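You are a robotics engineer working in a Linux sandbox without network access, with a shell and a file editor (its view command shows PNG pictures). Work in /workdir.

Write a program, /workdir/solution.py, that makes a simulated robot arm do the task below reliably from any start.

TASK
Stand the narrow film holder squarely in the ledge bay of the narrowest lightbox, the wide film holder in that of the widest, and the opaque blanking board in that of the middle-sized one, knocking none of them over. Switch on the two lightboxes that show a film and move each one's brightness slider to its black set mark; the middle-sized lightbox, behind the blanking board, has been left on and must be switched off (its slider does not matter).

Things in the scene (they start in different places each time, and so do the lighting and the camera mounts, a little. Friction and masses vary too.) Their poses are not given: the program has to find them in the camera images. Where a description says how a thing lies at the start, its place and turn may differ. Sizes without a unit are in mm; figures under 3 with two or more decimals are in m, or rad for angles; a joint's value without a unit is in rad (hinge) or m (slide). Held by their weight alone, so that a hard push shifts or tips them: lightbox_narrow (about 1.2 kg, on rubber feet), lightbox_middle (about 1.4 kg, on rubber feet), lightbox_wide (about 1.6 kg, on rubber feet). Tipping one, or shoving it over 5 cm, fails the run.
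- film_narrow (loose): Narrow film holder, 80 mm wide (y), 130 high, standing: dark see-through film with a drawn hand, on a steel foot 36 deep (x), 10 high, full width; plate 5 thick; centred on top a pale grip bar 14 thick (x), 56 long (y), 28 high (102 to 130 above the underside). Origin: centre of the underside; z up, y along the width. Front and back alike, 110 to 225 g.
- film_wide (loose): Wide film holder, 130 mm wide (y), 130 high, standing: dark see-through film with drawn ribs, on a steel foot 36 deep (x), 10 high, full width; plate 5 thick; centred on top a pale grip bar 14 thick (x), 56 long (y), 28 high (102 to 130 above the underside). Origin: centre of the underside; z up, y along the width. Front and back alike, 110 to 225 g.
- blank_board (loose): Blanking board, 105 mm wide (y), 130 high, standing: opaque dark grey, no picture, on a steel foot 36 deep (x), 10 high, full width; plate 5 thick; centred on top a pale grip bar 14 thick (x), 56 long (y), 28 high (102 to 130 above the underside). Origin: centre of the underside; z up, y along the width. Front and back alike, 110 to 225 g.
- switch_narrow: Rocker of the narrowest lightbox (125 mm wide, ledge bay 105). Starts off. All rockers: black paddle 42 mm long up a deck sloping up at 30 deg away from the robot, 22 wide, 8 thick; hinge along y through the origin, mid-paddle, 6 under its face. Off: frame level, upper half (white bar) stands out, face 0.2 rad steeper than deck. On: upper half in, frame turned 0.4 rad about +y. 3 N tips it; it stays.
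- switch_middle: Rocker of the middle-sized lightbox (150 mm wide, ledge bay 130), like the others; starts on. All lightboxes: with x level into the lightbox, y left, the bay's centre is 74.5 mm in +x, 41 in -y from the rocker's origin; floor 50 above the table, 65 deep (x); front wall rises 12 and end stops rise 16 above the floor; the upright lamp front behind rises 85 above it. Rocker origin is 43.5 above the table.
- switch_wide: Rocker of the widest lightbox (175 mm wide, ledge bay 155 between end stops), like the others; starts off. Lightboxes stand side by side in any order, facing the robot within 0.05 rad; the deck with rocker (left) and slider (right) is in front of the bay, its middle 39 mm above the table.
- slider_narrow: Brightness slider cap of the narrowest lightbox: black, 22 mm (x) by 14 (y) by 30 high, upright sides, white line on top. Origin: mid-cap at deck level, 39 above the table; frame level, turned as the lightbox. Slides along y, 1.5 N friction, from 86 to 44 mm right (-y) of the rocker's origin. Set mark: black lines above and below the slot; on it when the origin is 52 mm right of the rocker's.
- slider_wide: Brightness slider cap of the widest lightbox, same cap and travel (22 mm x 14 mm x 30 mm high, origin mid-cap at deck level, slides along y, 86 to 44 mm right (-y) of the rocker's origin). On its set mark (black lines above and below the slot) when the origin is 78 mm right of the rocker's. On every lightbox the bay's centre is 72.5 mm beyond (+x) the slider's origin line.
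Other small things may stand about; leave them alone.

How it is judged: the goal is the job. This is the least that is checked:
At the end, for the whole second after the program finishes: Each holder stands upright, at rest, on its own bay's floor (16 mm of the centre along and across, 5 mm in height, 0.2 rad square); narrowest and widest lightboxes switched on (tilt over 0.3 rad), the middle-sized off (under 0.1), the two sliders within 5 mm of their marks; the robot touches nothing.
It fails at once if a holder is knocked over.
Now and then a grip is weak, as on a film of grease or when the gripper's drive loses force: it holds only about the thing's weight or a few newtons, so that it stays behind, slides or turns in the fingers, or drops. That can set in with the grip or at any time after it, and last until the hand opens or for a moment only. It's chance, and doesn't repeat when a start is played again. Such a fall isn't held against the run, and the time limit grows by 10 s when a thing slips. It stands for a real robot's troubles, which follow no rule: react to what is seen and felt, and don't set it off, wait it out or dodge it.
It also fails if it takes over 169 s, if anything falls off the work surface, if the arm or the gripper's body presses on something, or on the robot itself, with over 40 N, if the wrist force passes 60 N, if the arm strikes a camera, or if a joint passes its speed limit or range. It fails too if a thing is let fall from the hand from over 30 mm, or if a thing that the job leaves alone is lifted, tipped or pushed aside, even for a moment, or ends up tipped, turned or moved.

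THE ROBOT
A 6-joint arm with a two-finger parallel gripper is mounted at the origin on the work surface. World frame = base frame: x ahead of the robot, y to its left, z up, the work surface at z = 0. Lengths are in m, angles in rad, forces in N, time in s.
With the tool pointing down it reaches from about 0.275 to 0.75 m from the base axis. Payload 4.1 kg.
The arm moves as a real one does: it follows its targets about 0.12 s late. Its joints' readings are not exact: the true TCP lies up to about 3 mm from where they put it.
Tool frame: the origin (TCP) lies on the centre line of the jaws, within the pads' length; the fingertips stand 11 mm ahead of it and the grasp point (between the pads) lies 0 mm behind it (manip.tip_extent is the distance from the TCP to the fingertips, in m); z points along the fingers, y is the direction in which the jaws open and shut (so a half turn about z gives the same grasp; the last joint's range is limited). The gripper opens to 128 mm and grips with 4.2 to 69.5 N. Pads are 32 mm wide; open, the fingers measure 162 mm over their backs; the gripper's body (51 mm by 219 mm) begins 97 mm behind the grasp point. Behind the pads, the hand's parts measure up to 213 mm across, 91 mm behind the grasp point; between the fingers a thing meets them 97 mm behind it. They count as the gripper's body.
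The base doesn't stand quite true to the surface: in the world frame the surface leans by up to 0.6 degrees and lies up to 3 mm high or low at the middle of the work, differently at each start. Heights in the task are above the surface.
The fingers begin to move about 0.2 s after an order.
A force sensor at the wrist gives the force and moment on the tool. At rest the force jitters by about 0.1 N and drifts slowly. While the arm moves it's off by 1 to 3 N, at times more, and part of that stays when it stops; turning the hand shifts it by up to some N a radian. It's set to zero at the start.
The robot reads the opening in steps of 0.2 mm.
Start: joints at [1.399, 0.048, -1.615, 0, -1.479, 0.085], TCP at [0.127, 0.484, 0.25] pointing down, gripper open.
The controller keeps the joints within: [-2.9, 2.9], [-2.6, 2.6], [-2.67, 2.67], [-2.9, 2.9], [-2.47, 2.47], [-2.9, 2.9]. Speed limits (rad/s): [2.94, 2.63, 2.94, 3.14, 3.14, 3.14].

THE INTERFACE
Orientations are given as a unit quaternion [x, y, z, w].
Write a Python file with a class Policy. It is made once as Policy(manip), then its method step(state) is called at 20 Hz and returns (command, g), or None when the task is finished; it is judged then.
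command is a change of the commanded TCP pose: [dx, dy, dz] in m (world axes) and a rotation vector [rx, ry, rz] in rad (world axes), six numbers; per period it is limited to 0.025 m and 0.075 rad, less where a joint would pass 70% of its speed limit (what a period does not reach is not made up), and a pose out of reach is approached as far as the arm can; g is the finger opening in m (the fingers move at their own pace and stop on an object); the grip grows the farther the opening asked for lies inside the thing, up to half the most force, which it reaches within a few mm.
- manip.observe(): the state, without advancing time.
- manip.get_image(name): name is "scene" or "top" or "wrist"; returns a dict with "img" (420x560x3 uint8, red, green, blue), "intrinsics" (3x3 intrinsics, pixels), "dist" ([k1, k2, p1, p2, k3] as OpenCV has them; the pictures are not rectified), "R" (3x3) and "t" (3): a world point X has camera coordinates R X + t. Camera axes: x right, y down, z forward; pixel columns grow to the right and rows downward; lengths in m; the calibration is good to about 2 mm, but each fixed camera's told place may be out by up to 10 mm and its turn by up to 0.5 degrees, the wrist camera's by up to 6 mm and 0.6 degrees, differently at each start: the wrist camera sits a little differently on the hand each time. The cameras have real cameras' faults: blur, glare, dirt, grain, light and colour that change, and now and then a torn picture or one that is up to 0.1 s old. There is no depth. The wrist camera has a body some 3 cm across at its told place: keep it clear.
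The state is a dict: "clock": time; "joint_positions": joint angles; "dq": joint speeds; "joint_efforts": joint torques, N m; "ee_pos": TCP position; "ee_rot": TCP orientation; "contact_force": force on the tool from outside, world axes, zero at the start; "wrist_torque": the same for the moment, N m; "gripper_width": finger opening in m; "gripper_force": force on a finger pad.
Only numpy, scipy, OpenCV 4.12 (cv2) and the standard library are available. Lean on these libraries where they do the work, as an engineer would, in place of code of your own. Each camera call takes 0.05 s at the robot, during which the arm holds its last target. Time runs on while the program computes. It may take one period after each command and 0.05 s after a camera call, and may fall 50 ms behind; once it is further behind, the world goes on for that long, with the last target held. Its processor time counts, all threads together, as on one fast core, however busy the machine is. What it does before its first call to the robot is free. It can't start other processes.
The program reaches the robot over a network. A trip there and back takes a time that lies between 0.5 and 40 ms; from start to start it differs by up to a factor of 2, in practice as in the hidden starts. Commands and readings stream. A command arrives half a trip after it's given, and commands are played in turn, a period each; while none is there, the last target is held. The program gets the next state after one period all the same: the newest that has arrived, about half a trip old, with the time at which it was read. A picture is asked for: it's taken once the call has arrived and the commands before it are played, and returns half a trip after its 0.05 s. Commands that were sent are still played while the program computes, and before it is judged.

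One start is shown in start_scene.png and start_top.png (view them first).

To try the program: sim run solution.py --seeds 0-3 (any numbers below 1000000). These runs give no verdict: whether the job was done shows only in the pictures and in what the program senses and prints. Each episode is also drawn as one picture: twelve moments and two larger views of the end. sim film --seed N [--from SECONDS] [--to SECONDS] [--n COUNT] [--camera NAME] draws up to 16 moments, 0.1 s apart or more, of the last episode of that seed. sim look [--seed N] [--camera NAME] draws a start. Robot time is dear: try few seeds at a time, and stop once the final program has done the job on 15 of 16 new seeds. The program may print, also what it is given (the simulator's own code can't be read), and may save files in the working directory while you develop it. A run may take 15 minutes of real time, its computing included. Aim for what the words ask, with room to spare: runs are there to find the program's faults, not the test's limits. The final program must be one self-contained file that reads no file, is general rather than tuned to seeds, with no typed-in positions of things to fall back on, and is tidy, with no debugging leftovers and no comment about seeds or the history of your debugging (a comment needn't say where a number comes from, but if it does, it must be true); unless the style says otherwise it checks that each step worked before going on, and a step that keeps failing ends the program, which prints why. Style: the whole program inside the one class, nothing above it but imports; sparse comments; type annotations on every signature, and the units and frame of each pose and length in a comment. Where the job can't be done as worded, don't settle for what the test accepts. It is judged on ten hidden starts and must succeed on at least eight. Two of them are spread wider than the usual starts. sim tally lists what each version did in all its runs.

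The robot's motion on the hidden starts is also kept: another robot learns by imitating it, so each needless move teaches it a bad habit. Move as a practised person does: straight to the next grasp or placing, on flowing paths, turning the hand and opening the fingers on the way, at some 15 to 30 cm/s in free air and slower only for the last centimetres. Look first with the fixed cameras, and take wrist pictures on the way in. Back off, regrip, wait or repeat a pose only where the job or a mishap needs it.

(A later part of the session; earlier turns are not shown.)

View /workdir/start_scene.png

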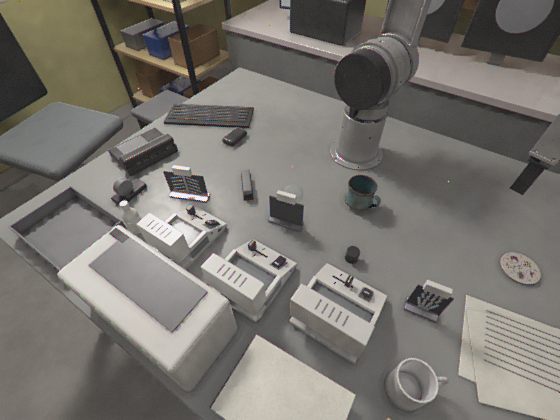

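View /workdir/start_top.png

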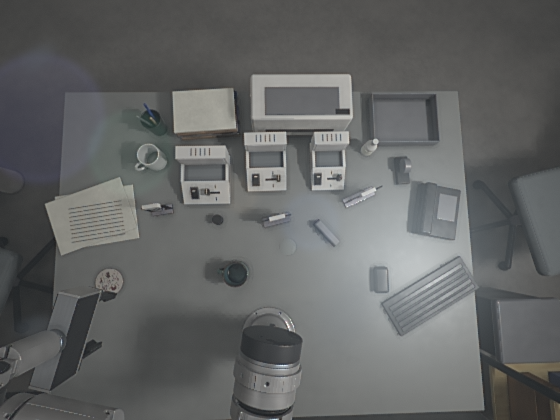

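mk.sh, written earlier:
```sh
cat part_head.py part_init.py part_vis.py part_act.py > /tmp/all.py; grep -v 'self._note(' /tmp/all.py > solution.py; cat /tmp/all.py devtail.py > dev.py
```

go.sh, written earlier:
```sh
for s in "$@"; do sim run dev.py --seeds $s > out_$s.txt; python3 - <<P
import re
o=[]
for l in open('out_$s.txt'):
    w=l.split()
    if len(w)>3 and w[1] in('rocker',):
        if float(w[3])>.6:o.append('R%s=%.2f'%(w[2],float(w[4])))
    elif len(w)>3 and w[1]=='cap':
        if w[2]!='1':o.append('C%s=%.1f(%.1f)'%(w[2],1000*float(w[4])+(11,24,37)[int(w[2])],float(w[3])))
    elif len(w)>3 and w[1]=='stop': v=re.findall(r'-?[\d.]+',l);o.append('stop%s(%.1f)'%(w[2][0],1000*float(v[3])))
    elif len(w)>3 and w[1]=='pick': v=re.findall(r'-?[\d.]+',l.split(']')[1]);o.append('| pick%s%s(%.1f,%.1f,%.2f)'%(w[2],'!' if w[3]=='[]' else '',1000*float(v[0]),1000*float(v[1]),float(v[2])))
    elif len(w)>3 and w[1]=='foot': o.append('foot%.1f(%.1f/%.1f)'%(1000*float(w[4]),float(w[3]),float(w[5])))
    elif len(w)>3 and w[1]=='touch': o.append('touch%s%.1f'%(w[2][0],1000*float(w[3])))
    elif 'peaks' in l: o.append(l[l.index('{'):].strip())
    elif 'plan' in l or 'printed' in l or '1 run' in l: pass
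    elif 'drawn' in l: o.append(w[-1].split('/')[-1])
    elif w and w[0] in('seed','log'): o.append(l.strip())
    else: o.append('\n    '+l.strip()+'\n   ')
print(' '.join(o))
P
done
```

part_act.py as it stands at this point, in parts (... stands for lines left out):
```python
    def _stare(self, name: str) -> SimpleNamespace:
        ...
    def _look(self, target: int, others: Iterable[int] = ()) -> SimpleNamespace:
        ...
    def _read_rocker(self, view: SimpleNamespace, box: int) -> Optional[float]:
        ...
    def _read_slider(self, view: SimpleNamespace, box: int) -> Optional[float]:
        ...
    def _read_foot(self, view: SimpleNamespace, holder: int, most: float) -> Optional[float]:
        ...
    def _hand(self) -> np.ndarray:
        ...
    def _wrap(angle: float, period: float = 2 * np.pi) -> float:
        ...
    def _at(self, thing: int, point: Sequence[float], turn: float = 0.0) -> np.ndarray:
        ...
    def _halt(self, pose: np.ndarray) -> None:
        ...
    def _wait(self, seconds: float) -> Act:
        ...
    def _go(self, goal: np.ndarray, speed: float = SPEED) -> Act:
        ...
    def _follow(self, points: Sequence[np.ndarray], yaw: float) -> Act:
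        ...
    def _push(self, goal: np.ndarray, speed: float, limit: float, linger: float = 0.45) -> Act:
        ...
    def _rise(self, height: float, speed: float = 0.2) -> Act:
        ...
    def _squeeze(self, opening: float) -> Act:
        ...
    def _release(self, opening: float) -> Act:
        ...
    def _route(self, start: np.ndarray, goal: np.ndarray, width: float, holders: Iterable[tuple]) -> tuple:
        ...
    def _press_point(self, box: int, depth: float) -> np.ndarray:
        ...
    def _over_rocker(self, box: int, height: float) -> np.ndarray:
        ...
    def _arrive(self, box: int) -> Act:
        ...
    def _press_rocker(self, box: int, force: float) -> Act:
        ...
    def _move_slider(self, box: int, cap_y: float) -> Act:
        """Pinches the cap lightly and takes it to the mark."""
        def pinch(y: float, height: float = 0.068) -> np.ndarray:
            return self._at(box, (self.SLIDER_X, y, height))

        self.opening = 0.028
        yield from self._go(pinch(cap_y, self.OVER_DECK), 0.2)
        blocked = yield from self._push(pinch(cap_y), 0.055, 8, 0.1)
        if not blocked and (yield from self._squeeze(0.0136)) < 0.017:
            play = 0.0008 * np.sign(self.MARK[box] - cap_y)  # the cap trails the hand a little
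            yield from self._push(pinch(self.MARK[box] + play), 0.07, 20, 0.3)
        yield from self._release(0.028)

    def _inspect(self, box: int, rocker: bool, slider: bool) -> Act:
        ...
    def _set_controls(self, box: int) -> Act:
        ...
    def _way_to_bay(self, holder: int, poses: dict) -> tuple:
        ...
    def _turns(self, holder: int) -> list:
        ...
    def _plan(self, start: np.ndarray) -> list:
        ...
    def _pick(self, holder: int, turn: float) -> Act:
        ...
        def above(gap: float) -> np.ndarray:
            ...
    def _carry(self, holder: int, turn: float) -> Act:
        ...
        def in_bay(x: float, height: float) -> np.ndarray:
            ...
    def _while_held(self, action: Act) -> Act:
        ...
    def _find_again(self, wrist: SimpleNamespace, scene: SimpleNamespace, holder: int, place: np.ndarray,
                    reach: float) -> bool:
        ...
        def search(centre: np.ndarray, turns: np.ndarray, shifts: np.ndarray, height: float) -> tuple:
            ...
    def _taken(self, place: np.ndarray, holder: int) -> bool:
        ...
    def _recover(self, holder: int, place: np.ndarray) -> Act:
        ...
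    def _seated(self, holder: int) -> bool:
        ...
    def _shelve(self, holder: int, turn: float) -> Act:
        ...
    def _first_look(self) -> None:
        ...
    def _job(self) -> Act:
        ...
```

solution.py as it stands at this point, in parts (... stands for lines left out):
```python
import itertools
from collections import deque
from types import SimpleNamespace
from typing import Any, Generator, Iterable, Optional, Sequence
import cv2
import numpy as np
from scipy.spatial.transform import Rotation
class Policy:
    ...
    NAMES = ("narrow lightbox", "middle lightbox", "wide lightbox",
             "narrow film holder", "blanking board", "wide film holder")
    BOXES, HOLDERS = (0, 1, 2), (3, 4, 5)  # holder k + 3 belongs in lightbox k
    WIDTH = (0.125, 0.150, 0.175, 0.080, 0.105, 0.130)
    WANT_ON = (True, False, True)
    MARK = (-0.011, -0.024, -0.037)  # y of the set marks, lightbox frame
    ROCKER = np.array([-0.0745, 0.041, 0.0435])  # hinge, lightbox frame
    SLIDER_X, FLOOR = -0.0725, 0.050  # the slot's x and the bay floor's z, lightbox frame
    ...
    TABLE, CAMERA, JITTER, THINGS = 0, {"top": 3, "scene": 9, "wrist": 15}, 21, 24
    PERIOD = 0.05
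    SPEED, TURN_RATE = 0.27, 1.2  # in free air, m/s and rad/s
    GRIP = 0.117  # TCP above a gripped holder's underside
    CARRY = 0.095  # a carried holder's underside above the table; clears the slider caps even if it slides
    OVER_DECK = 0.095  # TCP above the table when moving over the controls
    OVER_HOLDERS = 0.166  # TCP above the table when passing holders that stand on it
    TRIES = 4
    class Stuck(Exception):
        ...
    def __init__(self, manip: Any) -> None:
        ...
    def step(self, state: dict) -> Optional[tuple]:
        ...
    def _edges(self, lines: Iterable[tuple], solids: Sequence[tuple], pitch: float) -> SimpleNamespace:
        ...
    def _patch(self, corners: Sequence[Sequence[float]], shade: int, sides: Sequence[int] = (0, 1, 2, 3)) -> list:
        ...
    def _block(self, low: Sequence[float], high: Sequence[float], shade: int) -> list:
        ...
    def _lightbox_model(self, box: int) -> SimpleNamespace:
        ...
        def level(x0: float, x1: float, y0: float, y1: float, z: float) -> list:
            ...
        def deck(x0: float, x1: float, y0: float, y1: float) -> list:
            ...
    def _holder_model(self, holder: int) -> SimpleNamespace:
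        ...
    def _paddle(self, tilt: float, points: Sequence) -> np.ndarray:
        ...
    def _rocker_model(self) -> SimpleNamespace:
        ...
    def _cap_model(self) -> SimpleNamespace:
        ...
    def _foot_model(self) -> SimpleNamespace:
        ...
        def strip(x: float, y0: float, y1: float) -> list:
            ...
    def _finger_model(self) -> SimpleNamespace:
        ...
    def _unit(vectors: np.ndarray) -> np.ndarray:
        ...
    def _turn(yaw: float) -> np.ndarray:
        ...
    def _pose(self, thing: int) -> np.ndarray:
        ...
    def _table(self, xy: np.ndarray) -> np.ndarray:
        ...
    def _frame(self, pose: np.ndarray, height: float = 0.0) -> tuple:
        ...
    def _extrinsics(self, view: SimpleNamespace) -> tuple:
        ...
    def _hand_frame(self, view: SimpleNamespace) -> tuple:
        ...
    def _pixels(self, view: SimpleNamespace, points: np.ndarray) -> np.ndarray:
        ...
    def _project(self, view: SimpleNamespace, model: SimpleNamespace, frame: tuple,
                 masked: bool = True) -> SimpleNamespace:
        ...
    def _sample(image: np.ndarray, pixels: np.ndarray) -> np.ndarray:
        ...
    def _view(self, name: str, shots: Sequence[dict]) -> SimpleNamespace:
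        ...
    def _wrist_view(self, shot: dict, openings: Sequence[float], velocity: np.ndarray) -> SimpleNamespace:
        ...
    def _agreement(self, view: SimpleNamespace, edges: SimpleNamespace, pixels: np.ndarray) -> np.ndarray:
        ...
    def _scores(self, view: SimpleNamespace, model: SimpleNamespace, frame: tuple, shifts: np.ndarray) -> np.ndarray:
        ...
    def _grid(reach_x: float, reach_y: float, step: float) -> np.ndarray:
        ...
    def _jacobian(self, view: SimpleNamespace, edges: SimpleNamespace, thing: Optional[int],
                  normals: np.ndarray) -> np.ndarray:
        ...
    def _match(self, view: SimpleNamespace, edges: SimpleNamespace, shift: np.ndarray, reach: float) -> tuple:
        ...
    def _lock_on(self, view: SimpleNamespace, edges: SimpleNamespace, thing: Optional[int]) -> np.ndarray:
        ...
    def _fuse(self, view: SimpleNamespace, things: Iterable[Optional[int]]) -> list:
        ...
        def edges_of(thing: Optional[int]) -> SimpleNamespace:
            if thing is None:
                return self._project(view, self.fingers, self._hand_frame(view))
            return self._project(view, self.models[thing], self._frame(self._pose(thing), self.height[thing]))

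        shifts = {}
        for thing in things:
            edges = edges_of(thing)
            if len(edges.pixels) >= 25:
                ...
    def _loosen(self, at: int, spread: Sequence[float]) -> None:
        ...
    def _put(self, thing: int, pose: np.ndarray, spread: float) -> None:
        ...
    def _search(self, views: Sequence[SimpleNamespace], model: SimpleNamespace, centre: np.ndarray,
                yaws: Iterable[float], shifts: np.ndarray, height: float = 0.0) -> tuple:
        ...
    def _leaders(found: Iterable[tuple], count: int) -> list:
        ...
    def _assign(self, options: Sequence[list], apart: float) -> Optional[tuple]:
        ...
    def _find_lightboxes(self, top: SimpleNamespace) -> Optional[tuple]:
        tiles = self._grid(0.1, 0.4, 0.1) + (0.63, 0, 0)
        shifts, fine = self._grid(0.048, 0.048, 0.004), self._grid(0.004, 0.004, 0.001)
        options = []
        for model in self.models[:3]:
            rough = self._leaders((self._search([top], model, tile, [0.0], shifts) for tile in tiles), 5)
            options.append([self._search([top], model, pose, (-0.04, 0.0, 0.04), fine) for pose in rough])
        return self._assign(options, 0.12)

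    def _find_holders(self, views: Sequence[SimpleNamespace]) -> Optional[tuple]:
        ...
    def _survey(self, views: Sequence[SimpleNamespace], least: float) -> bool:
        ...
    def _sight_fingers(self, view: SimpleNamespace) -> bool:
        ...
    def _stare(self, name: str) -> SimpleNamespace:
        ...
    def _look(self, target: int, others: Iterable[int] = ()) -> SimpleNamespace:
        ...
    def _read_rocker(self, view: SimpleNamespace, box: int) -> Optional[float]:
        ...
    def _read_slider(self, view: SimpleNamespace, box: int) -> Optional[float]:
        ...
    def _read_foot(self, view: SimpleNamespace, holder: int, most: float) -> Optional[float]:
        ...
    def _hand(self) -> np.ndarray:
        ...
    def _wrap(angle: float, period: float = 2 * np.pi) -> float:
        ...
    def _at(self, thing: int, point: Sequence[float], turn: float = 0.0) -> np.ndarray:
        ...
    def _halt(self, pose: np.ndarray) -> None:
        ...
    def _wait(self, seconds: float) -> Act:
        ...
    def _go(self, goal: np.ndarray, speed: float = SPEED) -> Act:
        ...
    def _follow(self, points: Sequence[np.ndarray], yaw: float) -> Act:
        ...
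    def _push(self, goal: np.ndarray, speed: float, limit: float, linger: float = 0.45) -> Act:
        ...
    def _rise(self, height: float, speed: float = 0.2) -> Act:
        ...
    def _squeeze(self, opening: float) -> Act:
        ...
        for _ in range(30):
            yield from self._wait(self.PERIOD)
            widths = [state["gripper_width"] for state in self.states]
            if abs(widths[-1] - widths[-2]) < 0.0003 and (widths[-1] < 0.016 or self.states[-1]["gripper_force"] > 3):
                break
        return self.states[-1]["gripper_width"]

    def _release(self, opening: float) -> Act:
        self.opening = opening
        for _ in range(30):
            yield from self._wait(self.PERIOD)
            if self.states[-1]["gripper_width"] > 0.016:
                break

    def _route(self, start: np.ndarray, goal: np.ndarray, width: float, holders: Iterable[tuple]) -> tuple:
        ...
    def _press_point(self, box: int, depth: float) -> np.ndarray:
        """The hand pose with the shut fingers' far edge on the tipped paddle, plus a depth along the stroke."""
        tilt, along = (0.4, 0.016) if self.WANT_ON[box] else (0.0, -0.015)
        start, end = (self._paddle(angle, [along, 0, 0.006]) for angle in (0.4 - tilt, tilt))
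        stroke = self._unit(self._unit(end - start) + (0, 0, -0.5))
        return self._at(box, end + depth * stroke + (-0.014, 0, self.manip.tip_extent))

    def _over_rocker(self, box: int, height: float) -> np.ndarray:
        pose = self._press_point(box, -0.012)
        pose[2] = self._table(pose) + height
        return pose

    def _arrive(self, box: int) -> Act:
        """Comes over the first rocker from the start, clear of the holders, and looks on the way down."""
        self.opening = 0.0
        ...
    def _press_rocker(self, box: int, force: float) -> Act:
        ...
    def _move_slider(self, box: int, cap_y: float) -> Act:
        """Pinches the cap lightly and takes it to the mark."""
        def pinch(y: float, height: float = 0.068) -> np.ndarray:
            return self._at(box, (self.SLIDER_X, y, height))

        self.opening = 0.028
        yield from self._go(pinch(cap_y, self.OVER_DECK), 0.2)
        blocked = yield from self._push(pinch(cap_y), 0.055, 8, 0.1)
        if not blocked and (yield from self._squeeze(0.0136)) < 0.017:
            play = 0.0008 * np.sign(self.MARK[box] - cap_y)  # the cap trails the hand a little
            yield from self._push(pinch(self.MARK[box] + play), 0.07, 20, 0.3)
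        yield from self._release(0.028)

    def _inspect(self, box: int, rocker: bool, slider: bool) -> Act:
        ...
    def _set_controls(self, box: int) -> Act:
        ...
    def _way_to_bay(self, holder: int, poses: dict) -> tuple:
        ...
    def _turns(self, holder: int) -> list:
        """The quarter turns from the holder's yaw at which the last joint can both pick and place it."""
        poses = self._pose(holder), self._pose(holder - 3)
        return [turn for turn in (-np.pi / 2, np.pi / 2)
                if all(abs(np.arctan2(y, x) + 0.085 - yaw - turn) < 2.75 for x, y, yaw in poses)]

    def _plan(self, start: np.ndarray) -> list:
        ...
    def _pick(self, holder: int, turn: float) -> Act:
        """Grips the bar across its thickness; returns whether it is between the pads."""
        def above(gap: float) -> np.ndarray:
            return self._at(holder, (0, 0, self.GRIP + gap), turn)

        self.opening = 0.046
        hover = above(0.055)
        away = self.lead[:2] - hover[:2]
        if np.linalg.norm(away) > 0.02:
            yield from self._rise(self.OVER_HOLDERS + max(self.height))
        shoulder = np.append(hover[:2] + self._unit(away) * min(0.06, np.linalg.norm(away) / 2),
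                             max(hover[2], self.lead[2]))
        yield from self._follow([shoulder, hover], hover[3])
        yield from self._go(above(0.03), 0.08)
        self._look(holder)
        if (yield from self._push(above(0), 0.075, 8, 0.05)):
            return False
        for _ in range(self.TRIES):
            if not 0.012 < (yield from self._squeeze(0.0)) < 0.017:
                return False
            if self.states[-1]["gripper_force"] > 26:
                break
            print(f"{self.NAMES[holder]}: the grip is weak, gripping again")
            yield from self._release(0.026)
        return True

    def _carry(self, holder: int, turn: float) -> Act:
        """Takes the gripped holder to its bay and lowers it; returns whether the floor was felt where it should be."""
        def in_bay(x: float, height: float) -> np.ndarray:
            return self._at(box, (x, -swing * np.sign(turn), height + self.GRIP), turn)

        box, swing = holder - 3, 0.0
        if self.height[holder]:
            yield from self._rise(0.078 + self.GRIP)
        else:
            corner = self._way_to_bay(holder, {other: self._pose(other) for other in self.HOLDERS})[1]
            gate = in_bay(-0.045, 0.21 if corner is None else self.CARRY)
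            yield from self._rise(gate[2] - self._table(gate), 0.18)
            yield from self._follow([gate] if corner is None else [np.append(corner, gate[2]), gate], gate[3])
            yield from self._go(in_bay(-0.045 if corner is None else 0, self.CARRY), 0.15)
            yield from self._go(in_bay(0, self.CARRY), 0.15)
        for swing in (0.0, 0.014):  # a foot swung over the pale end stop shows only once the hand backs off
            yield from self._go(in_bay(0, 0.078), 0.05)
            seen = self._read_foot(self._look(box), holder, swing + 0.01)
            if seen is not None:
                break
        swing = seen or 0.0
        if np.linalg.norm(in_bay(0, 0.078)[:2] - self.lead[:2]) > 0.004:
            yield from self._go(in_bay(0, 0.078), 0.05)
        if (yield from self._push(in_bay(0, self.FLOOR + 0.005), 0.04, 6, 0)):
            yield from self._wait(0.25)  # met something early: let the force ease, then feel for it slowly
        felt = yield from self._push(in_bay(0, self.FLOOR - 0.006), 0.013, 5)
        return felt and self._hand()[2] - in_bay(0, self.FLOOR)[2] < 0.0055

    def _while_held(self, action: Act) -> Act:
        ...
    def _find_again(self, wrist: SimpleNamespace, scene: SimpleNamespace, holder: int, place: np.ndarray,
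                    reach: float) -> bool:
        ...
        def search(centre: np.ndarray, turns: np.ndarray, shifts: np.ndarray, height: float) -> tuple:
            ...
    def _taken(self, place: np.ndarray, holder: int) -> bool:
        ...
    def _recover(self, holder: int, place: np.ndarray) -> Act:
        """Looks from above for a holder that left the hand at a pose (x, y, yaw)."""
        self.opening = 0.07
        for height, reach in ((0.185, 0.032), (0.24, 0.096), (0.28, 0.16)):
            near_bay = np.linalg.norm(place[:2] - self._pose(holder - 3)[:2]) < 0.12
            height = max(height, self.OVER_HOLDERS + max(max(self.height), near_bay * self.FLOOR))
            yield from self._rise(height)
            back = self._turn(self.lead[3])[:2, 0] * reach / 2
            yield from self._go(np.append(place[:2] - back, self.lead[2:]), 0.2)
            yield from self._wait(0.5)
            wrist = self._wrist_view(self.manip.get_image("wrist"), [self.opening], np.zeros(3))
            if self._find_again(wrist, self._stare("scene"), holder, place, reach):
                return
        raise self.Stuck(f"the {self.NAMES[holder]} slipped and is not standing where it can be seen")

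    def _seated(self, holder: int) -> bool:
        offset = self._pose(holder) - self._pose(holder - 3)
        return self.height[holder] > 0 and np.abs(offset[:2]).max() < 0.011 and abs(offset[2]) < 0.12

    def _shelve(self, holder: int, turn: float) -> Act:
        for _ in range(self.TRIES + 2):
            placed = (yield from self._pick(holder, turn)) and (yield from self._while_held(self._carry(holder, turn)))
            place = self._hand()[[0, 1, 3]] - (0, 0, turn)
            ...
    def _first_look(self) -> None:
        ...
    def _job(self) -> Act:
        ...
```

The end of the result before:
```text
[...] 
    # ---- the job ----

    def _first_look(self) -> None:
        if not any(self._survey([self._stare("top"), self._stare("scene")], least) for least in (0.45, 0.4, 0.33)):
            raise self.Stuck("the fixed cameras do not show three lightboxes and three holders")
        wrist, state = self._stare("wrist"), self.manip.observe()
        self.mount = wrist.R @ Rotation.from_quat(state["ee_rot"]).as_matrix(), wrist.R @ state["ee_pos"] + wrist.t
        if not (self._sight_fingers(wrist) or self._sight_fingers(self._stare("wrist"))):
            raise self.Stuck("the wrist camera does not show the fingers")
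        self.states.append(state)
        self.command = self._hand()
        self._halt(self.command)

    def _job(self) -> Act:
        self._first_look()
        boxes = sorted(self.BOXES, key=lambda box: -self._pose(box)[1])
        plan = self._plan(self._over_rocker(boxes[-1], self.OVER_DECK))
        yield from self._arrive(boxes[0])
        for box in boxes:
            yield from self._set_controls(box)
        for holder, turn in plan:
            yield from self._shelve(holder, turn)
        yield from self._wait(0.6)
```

```bash
cd /workdir; python3 - <<'E'
s=open('part_act.py').read()
s=s.replace('''        return [turn for turn in (-np.pi / 2, np.pi / 2)
                if all(abs(np.arctan2(y, x) + 0.085 - yaw - turn) < 2.75 for x, y, yaw in poses)]''','''        offset = 0.085  # the base joint's lead over the TCP's bearing; the last joint is base joint less hand yaw
        return [turn for turn in (-np.pi / 2, np.pi / 2)
                if all(abs(np.arctan2(y, x) + offset - yaw - turn) < 2.75 for x, y, yaw in poses)]''')
s=s.replace('''    def _over_rocker(self, box: int, height: float) -> np.ndarray:
''','''    def _over_rocker(self, box: int, height: float) -> np.ndarray:
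        """The hand pose over the start of the stroke, at a height above the table."""
''')
s=s.replace('''        def pinch(y: float, height: float = 0.068) -> np.ndarray:
''','''        def pinch(y: float, height: float = 0.068) -> np.ndarray:  # TCP y and z, lightbox frame
''').replace("Pinches the cap lightly and takes it to the mark.","Pinches the cap lightly at its y (lightbox frame) and takes it to the mark.")
s=s.replace('''        def above(gap: float) -> np.ndarray:
''','''        def above(gap: float) -> np.ndarray:  # gap: TCP over the grip, along the holder's z
''')
s=s.replace('''        def in_bay(x: float, height: float) -> np.ndarray:
''','''        def in_bay(x: float, height: float) -> np.ndarray:  # x and z of the holder's underside, lightbox frame
''')
s=s.replace('''    def _seated(self, holder: int) -> bool:
''','''    def _seated(self, holder: int) -> bool:
        """Whether the holder, as last seen, stands squarely on its bay's floor."""
''')
s=s.replace('''        self.opening = 0.07
        for height, reach in ((0.185, 0.032), (0.24, 0.096), (0.28, 0.16)):
            near_bay = np.linalg.norm(place[:2] - self._pose(holder - 3)[:2]) < 0.12
''','''        self.opening = 0.07
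        near_bay = np.linalg.norm(place[:2] - self._pose(holder - 3)[:2]) < 0.12
        for height, reach in ((0.185, 0.032), (0.24, 0.096), (0.28, 0.16)):  # TCP above the table, search radius
''')
s=s.replace('''    def _release(self, opening: float) -> Act:
''','''    def _release(self, opening: float) -> Act:
        """Opens the fingers and waits until they are off a cap or grip bar."""
''')
open('part_act.py','w').write(s)
s=open('part_vis.py').read()
s=s.replace("        tiles = self._grid(0.1, 0.4, 0.1) + (0.63, 0, 0)\n","        \"\"\"Sweeps the far part of the reach (tile centres in the world frame) with each lightbox.\"\"\"\n        tiles = self._grid(0.1, 0.4, 0.1) + (0.63, 0, 0)\n")
open('part_vis.py','w').write(s)
E
sh mk.sh; awk 'length>120{print FILENAME": "FNR}' solution.py; sim run solution.py --seeds 100-103
```

```text
seed 100: ran (37.33 s, 0.99 s of it while the program computed)
  peaks (forces smoothed over 0.04 s; joint_speed as a share of its limit): {'wrist_N': 24.94, 'joint_speed': 0.37}
  printed:
    middle lightbox: rocker at -0.03 rad
    wide lightbox: rocker at 0.40 rad, slider +0.2 mm from its mark
    narrow lightbox: rocker at 0.40 rad, slider +0.6 mm from its mark
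    narrow film holder: set down on its bay's floor
    wide film holder: set down on its bay's floor
    blanking board: set down on its bay's floor
seed 101: ran (37.65 s, 1.22 s of it while the program computed)
  peaks (forces smoothed over 0.04 s; joint_speed as a share of its limit): {'wrist_N': 24.2, 'joint_speed': 0.36}
  printed:
    wide lightbox: rocker at 0.40 rad, slider +0.2 mm from its mark
    middle lightbox: rocker at -0.05 rad
    narrow lightbox: rocker at 0.39 rad, slider -1.0 mm from its mark
    wide film holder: set down on its bay's floor
    narrow film holder: set down on its bay's floor
    blanking board: set down on its bay's floor
seed 102: ran (37.02 s, 1.27 s of it while the program computed)
  peaks (forces smoothed over 0.04 s; joint_speed as a share of its limit): {'wrist_N': 22.96, 'joint_speed': 0.29}
  printed:
    wide lightbox: rocker at 0.41 rad, slider +1.0 mm from its mark
    narrow lightbox: rocker at 0.43 rad, slider -1.8 mm from its mark
    middle lightbox: rocker at -0.03 rad
    wide film holder: set down on its bay's floor
    narrow film holder: set down on its bay's floor
    blanking board: set down on its bay's floor
seed 103: ran (38.94 s, 1.24 s of it while the program computed)
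  peaks (forces smoothed over 0.04 s; joint_speed as a share of its limit): {'wrist_N': 21.27, 'joint_speed': 0.34}
  printed:
    middle lightbox: rocker at -0.02 rad
    wide lightbox: rocker at 0.38 rad, slider +0.6 mm from its mark
    narrow lightbox: rocker at 0.39 rad, slider -1.8 mm from its mark
    wide film holder: set down on its bay's floor
    blanking board: set down on its bay's floor
    narrow film holder: set down on its bay's floor
seed 100 drawn, picture: /workdir/pics/film_36_100.png
seed 101 drawn, picture: /workdir/pics/film_36_101.png
seed 102 drawn, picture: /workdir/pics/film_36_102.png
seed 103 drawn, picture: /workdir/pics/film_36_103.png
4 run
```

```bash
cd /workdir; sim run solution.py --seeds 104-107 | grep -v 'printed'; sim run solution.py --seeds 108-111 | grep -v printed
```

```text
seed 104: ran (37.18 s, 0.53 s of it while the program computed)
  peaks (forces smoothed over 0.04 s; joint_speed as a share of its limit): {'wrist_N': 29.26, 'joint_speed': 0.34}
    narrow lightbox: rocker at 0.41 rad, slider +0.6 mm from its mark
    wide lightbox: rocker at 0.39 rad, slider -0.2 mm from its mark
    middle lightbox: rocker at -0.05 rad
    blanking board: set down on its bay's floor
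    narrow film holder: set down on its bay's floor
    wide film holder: not felt on its bay's floor, looking for it
    wide film holder: seen standing in its bay
seed 105: ran (37.73 s, 1.14 s of it while the program computed)
  peaks (forces smoothed over 0.04 s; joint_speed as a share of its limit): {'wrist_N': 26.14, 'joint_speed': 0.24}
    middle lightbox: rocker at -0.02 rad
    narrow lightbox: rocker at 0.44 rad, slider +1.8 mm from its mark
    wide lightbox: rocker at 0.43 rad, slider -0.2 mm from its mark
    blanking board: not felt on its bay's floor, looking for it
    blanking board: seen standing in its bay
    wide film holder: set down on its bay's floor
    narrow film holder: set down on its bay's floor
seed 106: ran (36.09 s, 0.86 s of it while the program computed)
  peaks (forces smoothed over 0.04 s; joint_speed as a share of its limit): {'wrist_N': 28.03, 'joint_speed': 0.33}
    middle lightbox: rocker at -0.03 rad
    wide lightbox: rocker at 0.39 rad, slider +0.2 mm from its mark
    narrow lightbox: rocker at 0.39 rad, slider -1.8 mm from its mark
    blanking board: set down on its bay's floor
    wide film holder: set down on its bay's floor
    narrow film holder: set down on its bay's floor
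seed 107: ran (39.64 s, 1.8 s of it while the program computed)
  peaks (forces smoothed over 0.04 s; joint_speed as a share of its limit): {'wrist_N': 22.89, 'joint_speed': 0.48}
    wide lightbox: rocker at 0.40 rad, slider +1.0 mm from its mark
    middle lightbox: rocker at -0.01 rad
    narrow lightbox: rocker at 0.40 rad, slider +0.6 mm from its mark
    narrow film holder: set down on its bay's floor
    wide film holder: set down on its bay's floor
    blanking board: set down on its bay's floor
seed 104 drawn, picture: /workdir/pics/film_40_104.png
seed 105 drawn, picture: /workdir/pics/film_40_105.png
seed 106 drawn, picture: /workdir/pics/film_40_106.png
seed 107 drawn, picture: /workdir/pics/film_40_107.png
4 run
seed 108: ran (40.31 s, 0.82 s of it while the program computed)
  peaks (forces smoothed over 0.04 s; joint_speed as a share of its limit): {'wrist_N': 25.71, 'joint_speed': 0.49}
    wide lightbox: rocker at 0.40 rad, slider +0.2 mm from its mark
    middle lightbox: rocker at -0.01 rad
    narrow lightbox: rocker at 0.42 rad, slider -2.6 mm from its mark
    wide film holder: set down on its bay's floor
    narrow film holder: not felt on its bay's floor, looking for it
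    narrow film holder: set down on its bay's floor
    blanking board: set down on its bay's floor
seed 109: ran (38.31 s, 1.46 s of it while the program computed)
  peaks (forces smoothed over 0.04 s; joint_speed as a share of its limit): {'wrist_N': 23.44, 'joint_speed': 0.44}
    middle lightbox: rocker at -0.03 rad
    wide lightbox: rocker at 0.40 rad, slider -0.2 mm from its mark
    narrow lightbox: rocker at 0.42 rad, slider -2.2 mm from its mark
    blanking board: set down on its bay's floor
    narrow film holder: set down on its bay's floor
    wide film holder: set down on its bay's floor
seed 110: ran (36.97 s, 1.41 s of it while the program computed)
  peaks (forces smoothed over 0.04 s; joint_speed as a share of its limit): {'wrist_N': 26.32, 'joint_speed': 0.32}
    middle lightbox: rocker at -0.04 rad
    wide lightbox: rocker at 0.40 rad, slider +0.2 mm from its mark
    narrow lightbox: rocker at 0.42 rad, slider -1.8 mm from its mark
    wide film holder: set down on its bay's floor
    blanking board: set down on its bay's floor
    narrow film holder: set down on its bay's floor
seed 111: ran (35.38 s, 0.82 s of it while the program computed)
  peaks (forces smoothed over 0.04 s; joint_speed as a share of its limit): {'wrist_N': 25.24, 'joint_speed': 0.34}
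    middle lightbox: rocker at -0.04 rad
    wide lightbox: rocker at 0.40 rad, slider -1.0 mm from its mark
    narrow lightbox: rocker at 0.38 rad, slider -3.0 mm from its mark
    narrow film holder: set down on its bay's floor
    wide film holder: set down on its bay's floor
    blanking board: set down on its bay's floor
seed 108 drawn, picture: /workdir/pics/film_44_108.png
seed 109 drawn, picture: /workdir/pics/film_44_109.png
seed 110 drawn, picture: /workdir/pics/film_44_110.png
seed 111 drawn, picture: /workdir/pics/film_44_111.png
4 run
```

```bash
cd /workdir; sim film --seed 108 --from 22 --to 30 --n 16 --camera scene; sim film --seed 105 --from 16.5 --to 23 --n 16 --camera wrist; sim film --seed 104 --from 30 --to 36 --n 16 --camera wrist
```

```text
picture: /workdir/pics/part_2_108.png
picture: /workdir/pics/part_3_105.png
picture: /workdir/pics/part_4_104.png
```

View /workdir/pics/part_2_108.png

View /workdir/pics/part_3_105.png

View /workdir/pics/part_4_104.png

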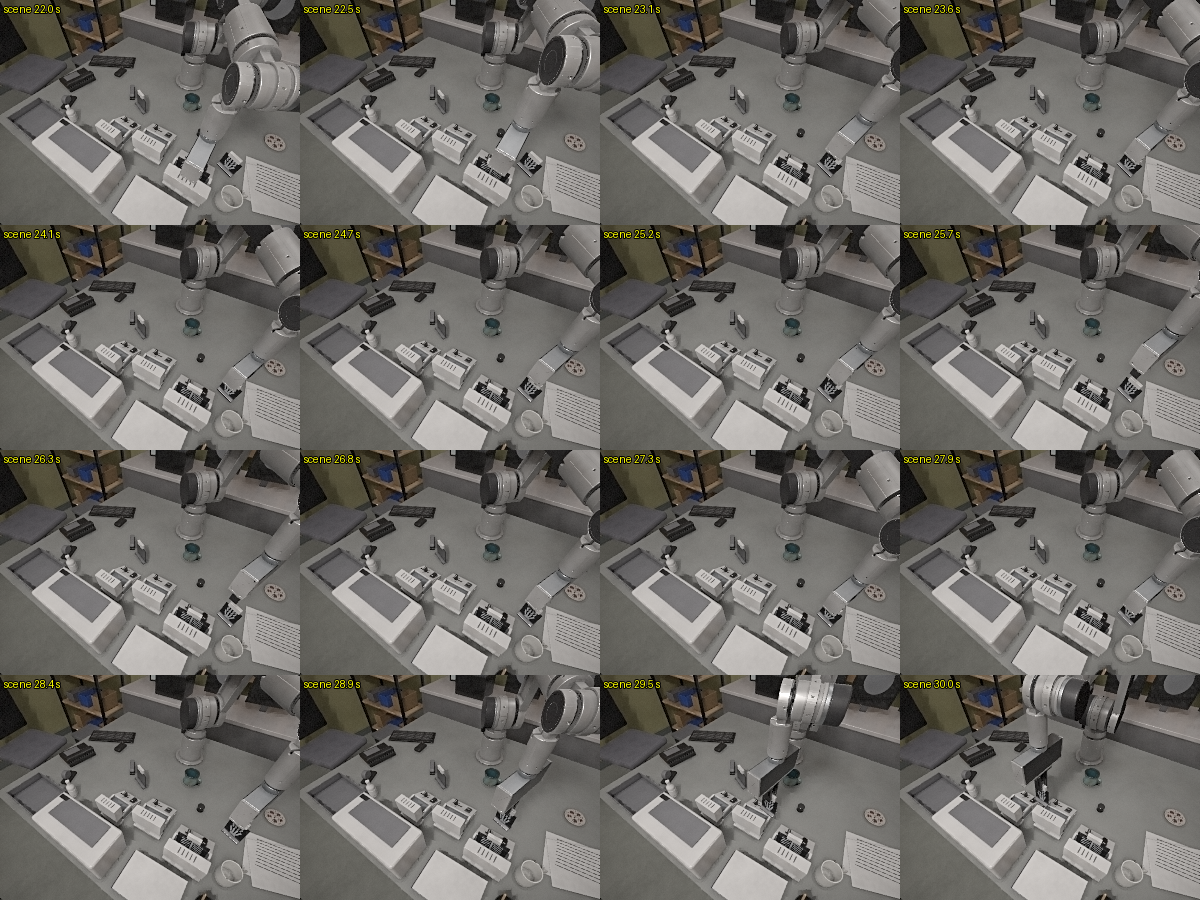

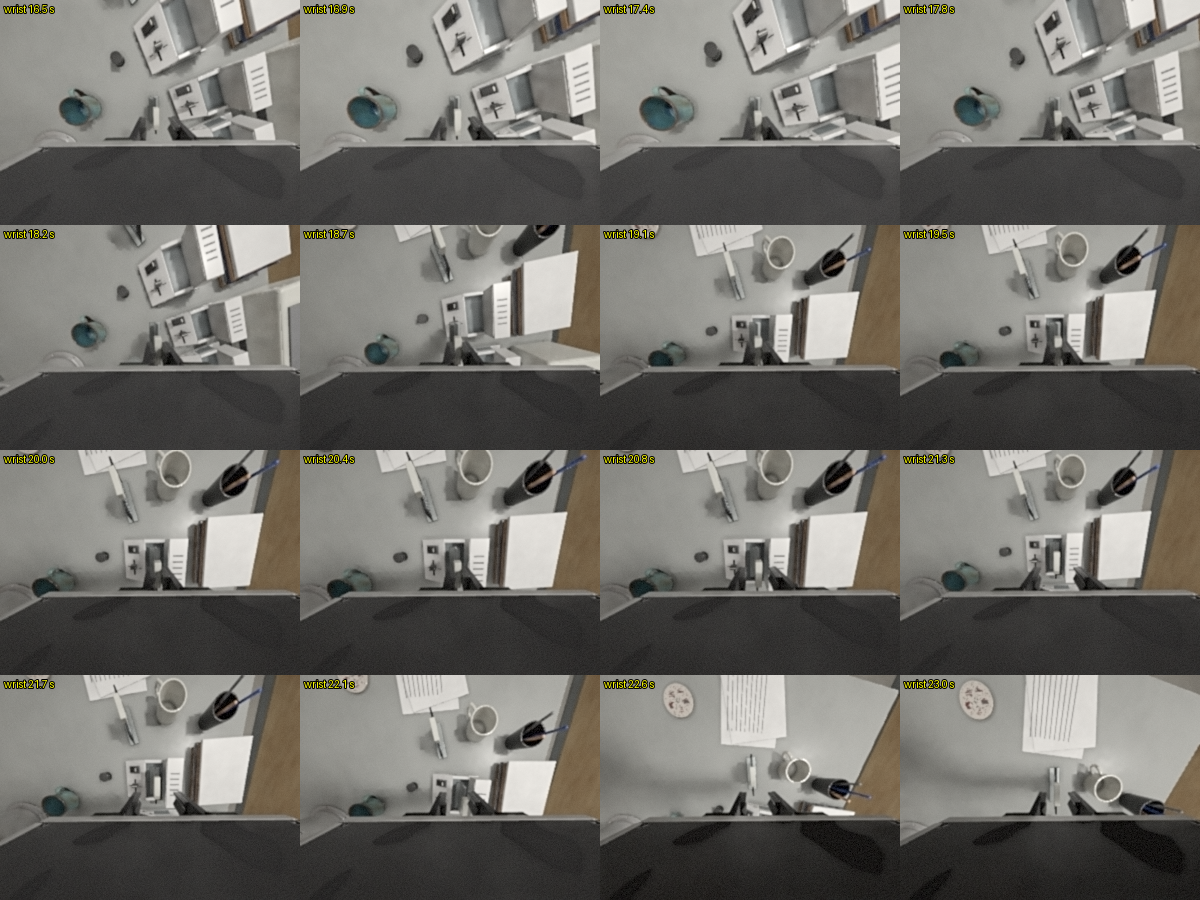

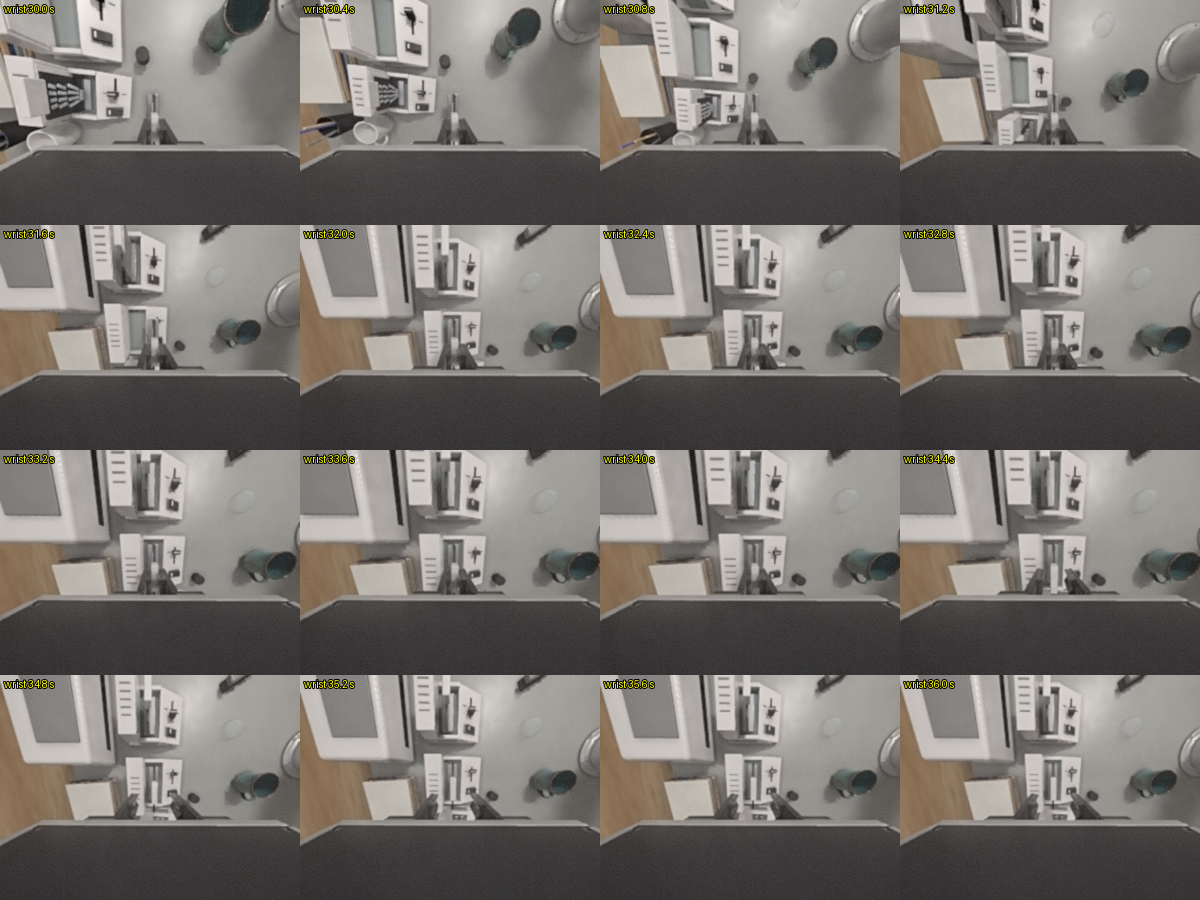

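```bash
cd /workdir; python3 - <<'E'
s=open('part_act.py').read()
s=s.replace("            play = 0.0008 * np.sign(self.MARK[box] - cap_y)  # the cap trails the hand a little\n","            play = 0.002 if cap_y < self.MARK[box] else -0.0008  # the cap trails more when the sweep is reversed\n")
open('part_act.py','w').write(s)
E
sh mk.sh; sh go.sh 104 105 111
```

```text
seed 104: ran (36.2 s, 1.06 s of it while the program computed) {'wrist_N': 21.18, 'joint_speed': 0.34} log r14 C0=-23.8(1.0) R0=0.41 C0=1.8(1.0) 
    narrow lightbox: rocker at 0.41 rad, slider +1.8 mm from its mark
    C2=31.4(1.0) R2=0.40 C2=-0.2(1.0) 
    wide lightbox: rocker at 0.39 rad, slider -0.2 mm from its mark
    R1=-0.04 
    middle lightbox: rocker at -0.05 rad
    foot0.0(0.5/0.4) touchT1.7 
    blanking board: set down on its bay's floor
    foot0.0(0.6/0.4) touchT2.4 
    narrow film holder: set down on its bay's floor
    foot0.0(0.6/0.4) touchT1.4 
    wide film holder: set down on its bay's floor
    film_45_104.png
seed 105: ran (39.28 s, 1.1 s of it while the program computed) {'wrist_N': 25.74, 'joint_speed': 0.24} log r15 R1=-0.01 
    middle lightbox: rocker at -0.02 rad
    C0=-28.6(1.0) R0=0.44 C0=3.0(1.0) R0=0.44 C0=0.2(1.0) 
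    narrow lightbox: rocker at 0.44 rad, slider +0.2 mm from its mark
    C2=25.4(1.0) R2=0.43 C2=-0.2(1.0) 
    wide lightbox: rocker at 0.43 rad, slider -0.2 mm from its mark
    foot0.0(0.6/0.3) touchT1.3 
    blanking board: set down on its bay's floor
    foot0.0(0.7/0.3) touchT2.2 
    wide film holder: set down on its bay's floor
    foot0.0(0.7/0.3) touchT0.8 
    narrow film holder: set down on its bay's floor
    film_46_105.png
seed 111: ran (35.28 s, 1.08 s of it while the program computed) {'wrist_N': 24.83, 'joint_speed': 0.34} log r16 R1=-0.04 
    middle lightbox: rocker at -0.04 rad
    C2=26.6(1.0) R2=0.41 C2=-1.0(1.0) 
    wide lightbox: rocker at 0.40 rad, slider -1.0 mm from its mark
    C0=-31.0(1.0) R0=0.39 C0=-1.8(1.0) 
    narrow lightbox: rocker at 0.38 rad, slider -1.8 mm from its mark
    foot0.0(0.7/0.5) 
    19.98 WEAK 12.9358 0.0139
    touchT4.9 
    narrow film holder: set down on its bay's floor
    foot0.0(0.6/0.4) touchT1.8 
    wide film holder: set down on its bay's floor
    foot0.0(0.5/0.4) touchT1.0 
    blanking board: set down on its bay's floor
    film_47_111.png
```

```bash
cd /workdir; python3 - <<'E'
s=open('part_act.py').read()
a=s.index("            play = 0.002");b=s.index("        yield from self._release(0.028)")
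s=s[:a]+'''            play = 0.0008 * np.sign(self.MARK[box] - cap_y)
            yield from self._push(pinch(self.MARK[box] + play), 0.07, 20, 0.4)
            # Play in the joints can leave the cap a few mm short, so check before letting go.
            cap_y = self._read_slider(self._look(box), box)
            if cap_y is not None and 0.0015 < abs(self.MARK[box] - cap_y) < 0.008:
                rest = self._turn(self.lead[3]) @ (0, self.MARK[box] - cap_y, 0)
                yield from self._push(self.lead + np.append(rest, 0), 0.05, 20, 0.25)
'''+s[b:]
open('part_act.py','w').write(s)
E
sh mk.sh; sh go.sh 108 105 | grep -v 'lightbox:\|floor$'
```

```text
seed 108: ran (37.95 s, 1.22 s of it while the program computed) {'wrist_N': 24.87, 'joint_speed': 0.49} log r17 C2=27.8(1.0) C2=0.6(1.0) R2=0.41 C2=0.2(1.0) 
    R1=-0.01 
    C0=-21.8(1.0) C0=-3.0(1.0) R0=0.42 C0=-0.2(1.0) 
    foot0.0(0.7/0.6) touchT1.7 
    foot0.0(0.7/0.4) touchT2.0 
    foot0.0(0.8/0.3) touchT2.9 
    film_48_108.png
seed 105: ran (37.63 s, 1.15 s of it while the program computed) {'wrist_N': 25.94, 'joint_speed': 0.24} log r18 R1=-0.01 
    C0=-28.6(1.0) C0=1.4(1.0) R0=0.45 C0=1.8(1.0) 
    C2=25.4(1.0) C2=0.2(1.0) R2=0.43 C2=-0.2(1.0) 
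    foot0.0(0.6/0.4) touchT1.3 
    foot0.0(0.6/0.4) touchT2.3 
    foot0.0(0.7/0.3) touchT0.7 
    film_49_105.png
```

```bash
cd /workdir; md5sum solution.py; for r in 200-203 204-207; do sim run solution.py --seeds $r > f_$r.txt; grep -v "printed\|drawn\|set down" f_$r.txt | sed 's/peaks.*{/{/'; grep -c 'set down' f_$r.txt; done
```

```text
ec559c7ac845a1d27b0fe2b89f9d56cd  solution.py
seed 200: ran (38.13 s, 1.52 s of it while the program computed)
  {'wrist_N': 25.11, 'joint_speed': 0.5}
    narrow lightbox: rocker at 0.40 rad, slider -0.2 mm from its mark
    wide lightbox: rocker at 0.40 rad, slider -0.6 mm from its mark
    middle lightbox: rocker at -0.03 rad
seed 201: ran (38.14 s, 1.14 s of it while the program computed)
  {'wrist_N': 26.22, 'joint_speed': 0.27}
    wide lightbox: rocker at 0.40 rad, slider -1.0 mm from its mark
    narrow lightbox: rocker at 0.39 rad, slider +0.6 mm from its mark
    middle lightbox: rocker at -0.04 rad
seed 202: ran (38.44 s, 1.5 s of it while the program computed)
  {'wrist_N': 28.3, 'joint_speed': 0.31}
    wide lightbox: rocker at 0.40 rad, slider +0.6 mm from its mark
    narrow lightbox: rocker at 0.40 rad, slider -1.0 mm from its mark
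    middle lightbox: rocker at -0.02 rad
seed 203: ran (38.28 s, 1.27 s of it while the program computed)
  {'wrist_N': 23.08, 'joint_speed': 0.51}
    wide lightbox: rocker at 0.40 rad, slider +0.2 mm from its mark
    narrow lightbox: rocker at 0.40 rad, slider -0.6 mm from its mark
    middle lightbox: rocker at -0.01 rad
4 run
12
seed 204: ran (38.83 s, 1.09 s of it while the program computed)
  {'wrist_N': 30.58, 'joint_speed': 0.44}
    middle lightbox: rocker at -0.03 rad
    narrow lightbox: rocker at 0.42 rad, slider +1.0 mm from its mark
    wide lightbox: rocker at 0.44 rad, slider -1.4 mm from its mark
seed 205: ran (38.58 s, 1.07 s of it while the program computed)
  {'wrist_N': 25.06, 'joint_speed': 0.49}
    middle lightbox: rocker at 0.04 rad
    wide lightbox: rocker at 0.43 rad, slider -1.0 mm from its mark
    narrow lightbox: rocker at 0.45 rad, slider -0.2 mm from its mark
    blanking board: not felt on its bay's floor, looking for it
    blanking board: seen standing in its bay
seed 206: ran (39.52 s, 1.06 s of it while the program computed)
  {'wrist_N': 23.41, 'joint_speed': 0.47}
    /workdir/solution.py:356: RuntimeWarning: Mean of empty slice.
      if self._match(view, edges, shift, 1.5)[1][edges.signed].mean() > 0.3:
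    numpy/_core/_methods.py:144: RuntimeWarning: invalid value encountered in scalar divide
      ret = ret.dtype.type(ret / rcount)
    middle lightbox: rocker at -0.04 rad
    narrow lightbox: rocker at 0.41 rad, slider +1.0 mm from its mark
    wide lightbox: rocker at 0.40 rad, slider -0.2 mm from its mark
seed 207: ran (37.06 s, 1.12 s of it while the program computed)
  {'wrist_N': 26.47, 'joint_speed': 0.29}
    wide lightbox: rocker at 0.42 rad, slider -1.0 mm from its mark
    middle lightbox: rocker at -0.03 rad
    narrow lightbox: rocker at 0.45 rad, slider -0.2 mm from its mark
4 run
11
```

```bash
cd /workdir; sed -i 's/if len(edges.pixels) >= 25:/if len(edges.pixels) >= 25 and edges.signed.any():/' part_vis.py; sh mk.sh; md5sum solution.py; for r in 208-211 212-215 216-219 220-223; do sim run solution.py --seeds $r > f_$r.txt; grep -v "printed\|drawn\|set down" f_$r.txt | sed 's/peaks.*{/{/'; grep -c 'set down' f_$r.txt; done
```

```text
dc97cbac8a390527fcf1a592a4a8c97a  solution.py
seed 208: ran (38.18 s, 1.27 s of it while the program computed)
  {'wrist_N': 28.18, 'joint_speed': 0.47}
    wide lightbox: rocker at 0.39 rad, slider +0.2 mm from its mark
    narrow lightbox: rocker at 0.39 rad, slider +1.8 mm from its mark
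    middle lightbox: rocker at -0.04 rad
seed 209: ran (37.19 s, 1.09 s of it while the program computed)
  {'wrist_N': 26.06, 'joint_speed': 0.27}
    wide lightbox: rocker at 0.40 rad, slider +0.6 mm from its mark
    middle lightbox: rocker at -0.02 rad
    narrow lightbox: rocker at 0.42 rad, slider -0.6 mm from its mark
    blanking board: not felt on its bay's floor, looking for it
    blanking board: seen standing in its bay
seed 210: ran (36.41 s, 1.48 s of it while the program computed)
  {'wrist_N': 22.43, 'joint_speed': 0.32}
    middle lightbox: rocker at -0.01 rad
    narrow lightbox: rocker at 0.43 rad, slider -1.0 mm from its mark
    wide lightbox: rocker at 0.43 rad, slider -0.2 mm from its mark
seed 211: ran (38.48 s, 2.18 s of it while the program computed)
  {'wrist_N': 24.34, 'joint_speed': 0.43}
    narrow lightbox: rocker at 0.40 rad, slider -1.0 mm from its mark
    wide lightbox: rocker at 0.41 rad, slider -1.0 mm from its mark
    middle lightbox: rocker at -0.02 rad
    wide film holder: not felt on its bay's floor, looking for it
    wide film holder: seen standing in its bay
4 run
10
seed 212: ran (38.18 s, 1.33 s of it while the program computed)
  {'wrist_N': 22.94, 'joint_speed': 0.29}
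    wide lightbox: rocker at 0.40 rad, slider +0.2 mm from its mark
    narrow lightbox: rocker at 0.39 rad, slider -1.0 mm from its mark
    middle lightbox: rocker at -0.02 rad
seed 213: ran (38.67 s, 1.13 s of it while the program computed)
  {'wrist_N': 22.45, 'joint_speed': 0.31}
    middle lightbox: rocker at -0.02 rad
    wide lightbox: rocker at 0.43 rad, slider -1.0 mm from its mark
    narrow lightbox: rocker at 0.44 rad, slider -0.6 mm from its mark
seed 214: ran (36.78 s, 1.13 s of it while the program computed)
  {'wrist_N': 23.4, 'joint_speed': 0.52}
    wide lightbox: rocker at 0.42 rad, slider +0.6 mm from its mark
    middle lightbox: rocker at -0.03 rad
    narrow lightbox: rocker at 0.41 rad, slider -0.2 mm from its mark
seed 215: ran (36.66 s, 0.71 s of it while the program computed)
  {'wrist_N': 24.58, 'joint_speed': 0.52}
    narrow lightbox: rocker at 0.43 rad, slider -1.0 mm from its mark
    wide lightbox: rocker at 0.42 rad, slider -0.6 mm from its mark
    middle lightbox: rocker at -0.02 rad
4 run
12
seed 216: ran (37.27 s, 1.07 s of it while the program computed)
  {'wrist_N': 21.78, 'joint_speed': 0.43}
    middle lightbox: rocker at -0.01 rad
    narrow lightbox: rocker at 0.40 rad, slider +0.2 mm from its mark
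    wide lightbox: rocker at 0.40 rad, slider -0.2 mm from its mark
seed 217: ran (36.18 s, 1.2 s of it while the program computed)
  {'wrist_N': 23.86, 'joint_speed': 0.45}
    narrow lightbox: rocker at 0.40 rad, slider -0.2 mm from its mark
    middle lightbox: rocker at -0.05 rad
    wide lightbox: rocker at 0.40 rad, slider -1.4 mm from its mark
seed 218: ran (37.73 s, 1.19 s of it while the program computed)
  {'wrist_N': 23.74, 'joint_speed': 0.37}
    wide lightbox: rocker at 0.42 rad, slider +0.2 mm from its mark
    narrow lightbox: rocker at 0.42 rad, slider +1.8 mm from its mark
    middle lightbox: rocker at -0.03 rad
seed 219: ran (37.02 s, 1.16 s of it while the program computed)
  {'wrist_N': 23.93, 'joint_speed': 0.31}
    narrow lightbox: rocker at 0.40 rad, slider -0.6 mm from its mark
    middle lightbox: rocker at -0.02 rad
    wide lightbox: rocker at 0.39 rad, slider -0.6 mm from its mark
4 run
12
seed 220: ran (38.78 s, 1.2 s of it while the program computed)
  {'wrist_N': 26.57, 'joint_speed': 0.46}
    middle lightbox: rocker at -0.03 rad
    narrow lightbox: rocker at 0.43 rad, slider -0.2 mm from its mark
    wide lightbox: rocker at 0.41 rad, slider -0.6 mm from its mark
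seed 221: ran (40.54 s, 1.18 s of it while the program computed)
  {'wrist_N': 24.32, 'joint_speed': 0.44}
    narrow lightbox: rocker at 0.40 rad, slider -1.0 mm from its mark
    middle lightbox: rocker at -0.01 rad
    wide lightbox: rocker at 0.40 rad, slider -0.6 mm from its mark
    blanking board: not felt on its bay's floor, looking for it
seed 222: ran (38.57 s, 0.93 s of it while the program computed)
  {'wrist_N': 21.85, 'joint_speed': 0.31}
    middle lightbox: rocker at -0.03 rad
    narrow lightbox: rocker at 0.42 rad, slider +0.2 mm from its mark
    wide lightbox: rocker at 0.44 rad, slider -1.0 mm from its mark
seed 223: ran (39.14 s, 1.24 s of it while the program computed)
  {'wrist_N': 24.04, 'joint_speed': 0.47}
    narrow lightbox: rocker at 0.40 rad, slider +0.2 mm from its mark
    middle lightbox: rocker at -0.02 rad
    wide lightbox: rocker at 0.40 rad, slider -1.0 mm from its mark
    blanking board: not felt on its bay's floor, looking for it
    blanking board: seen standing in its bay
4 run
11
```

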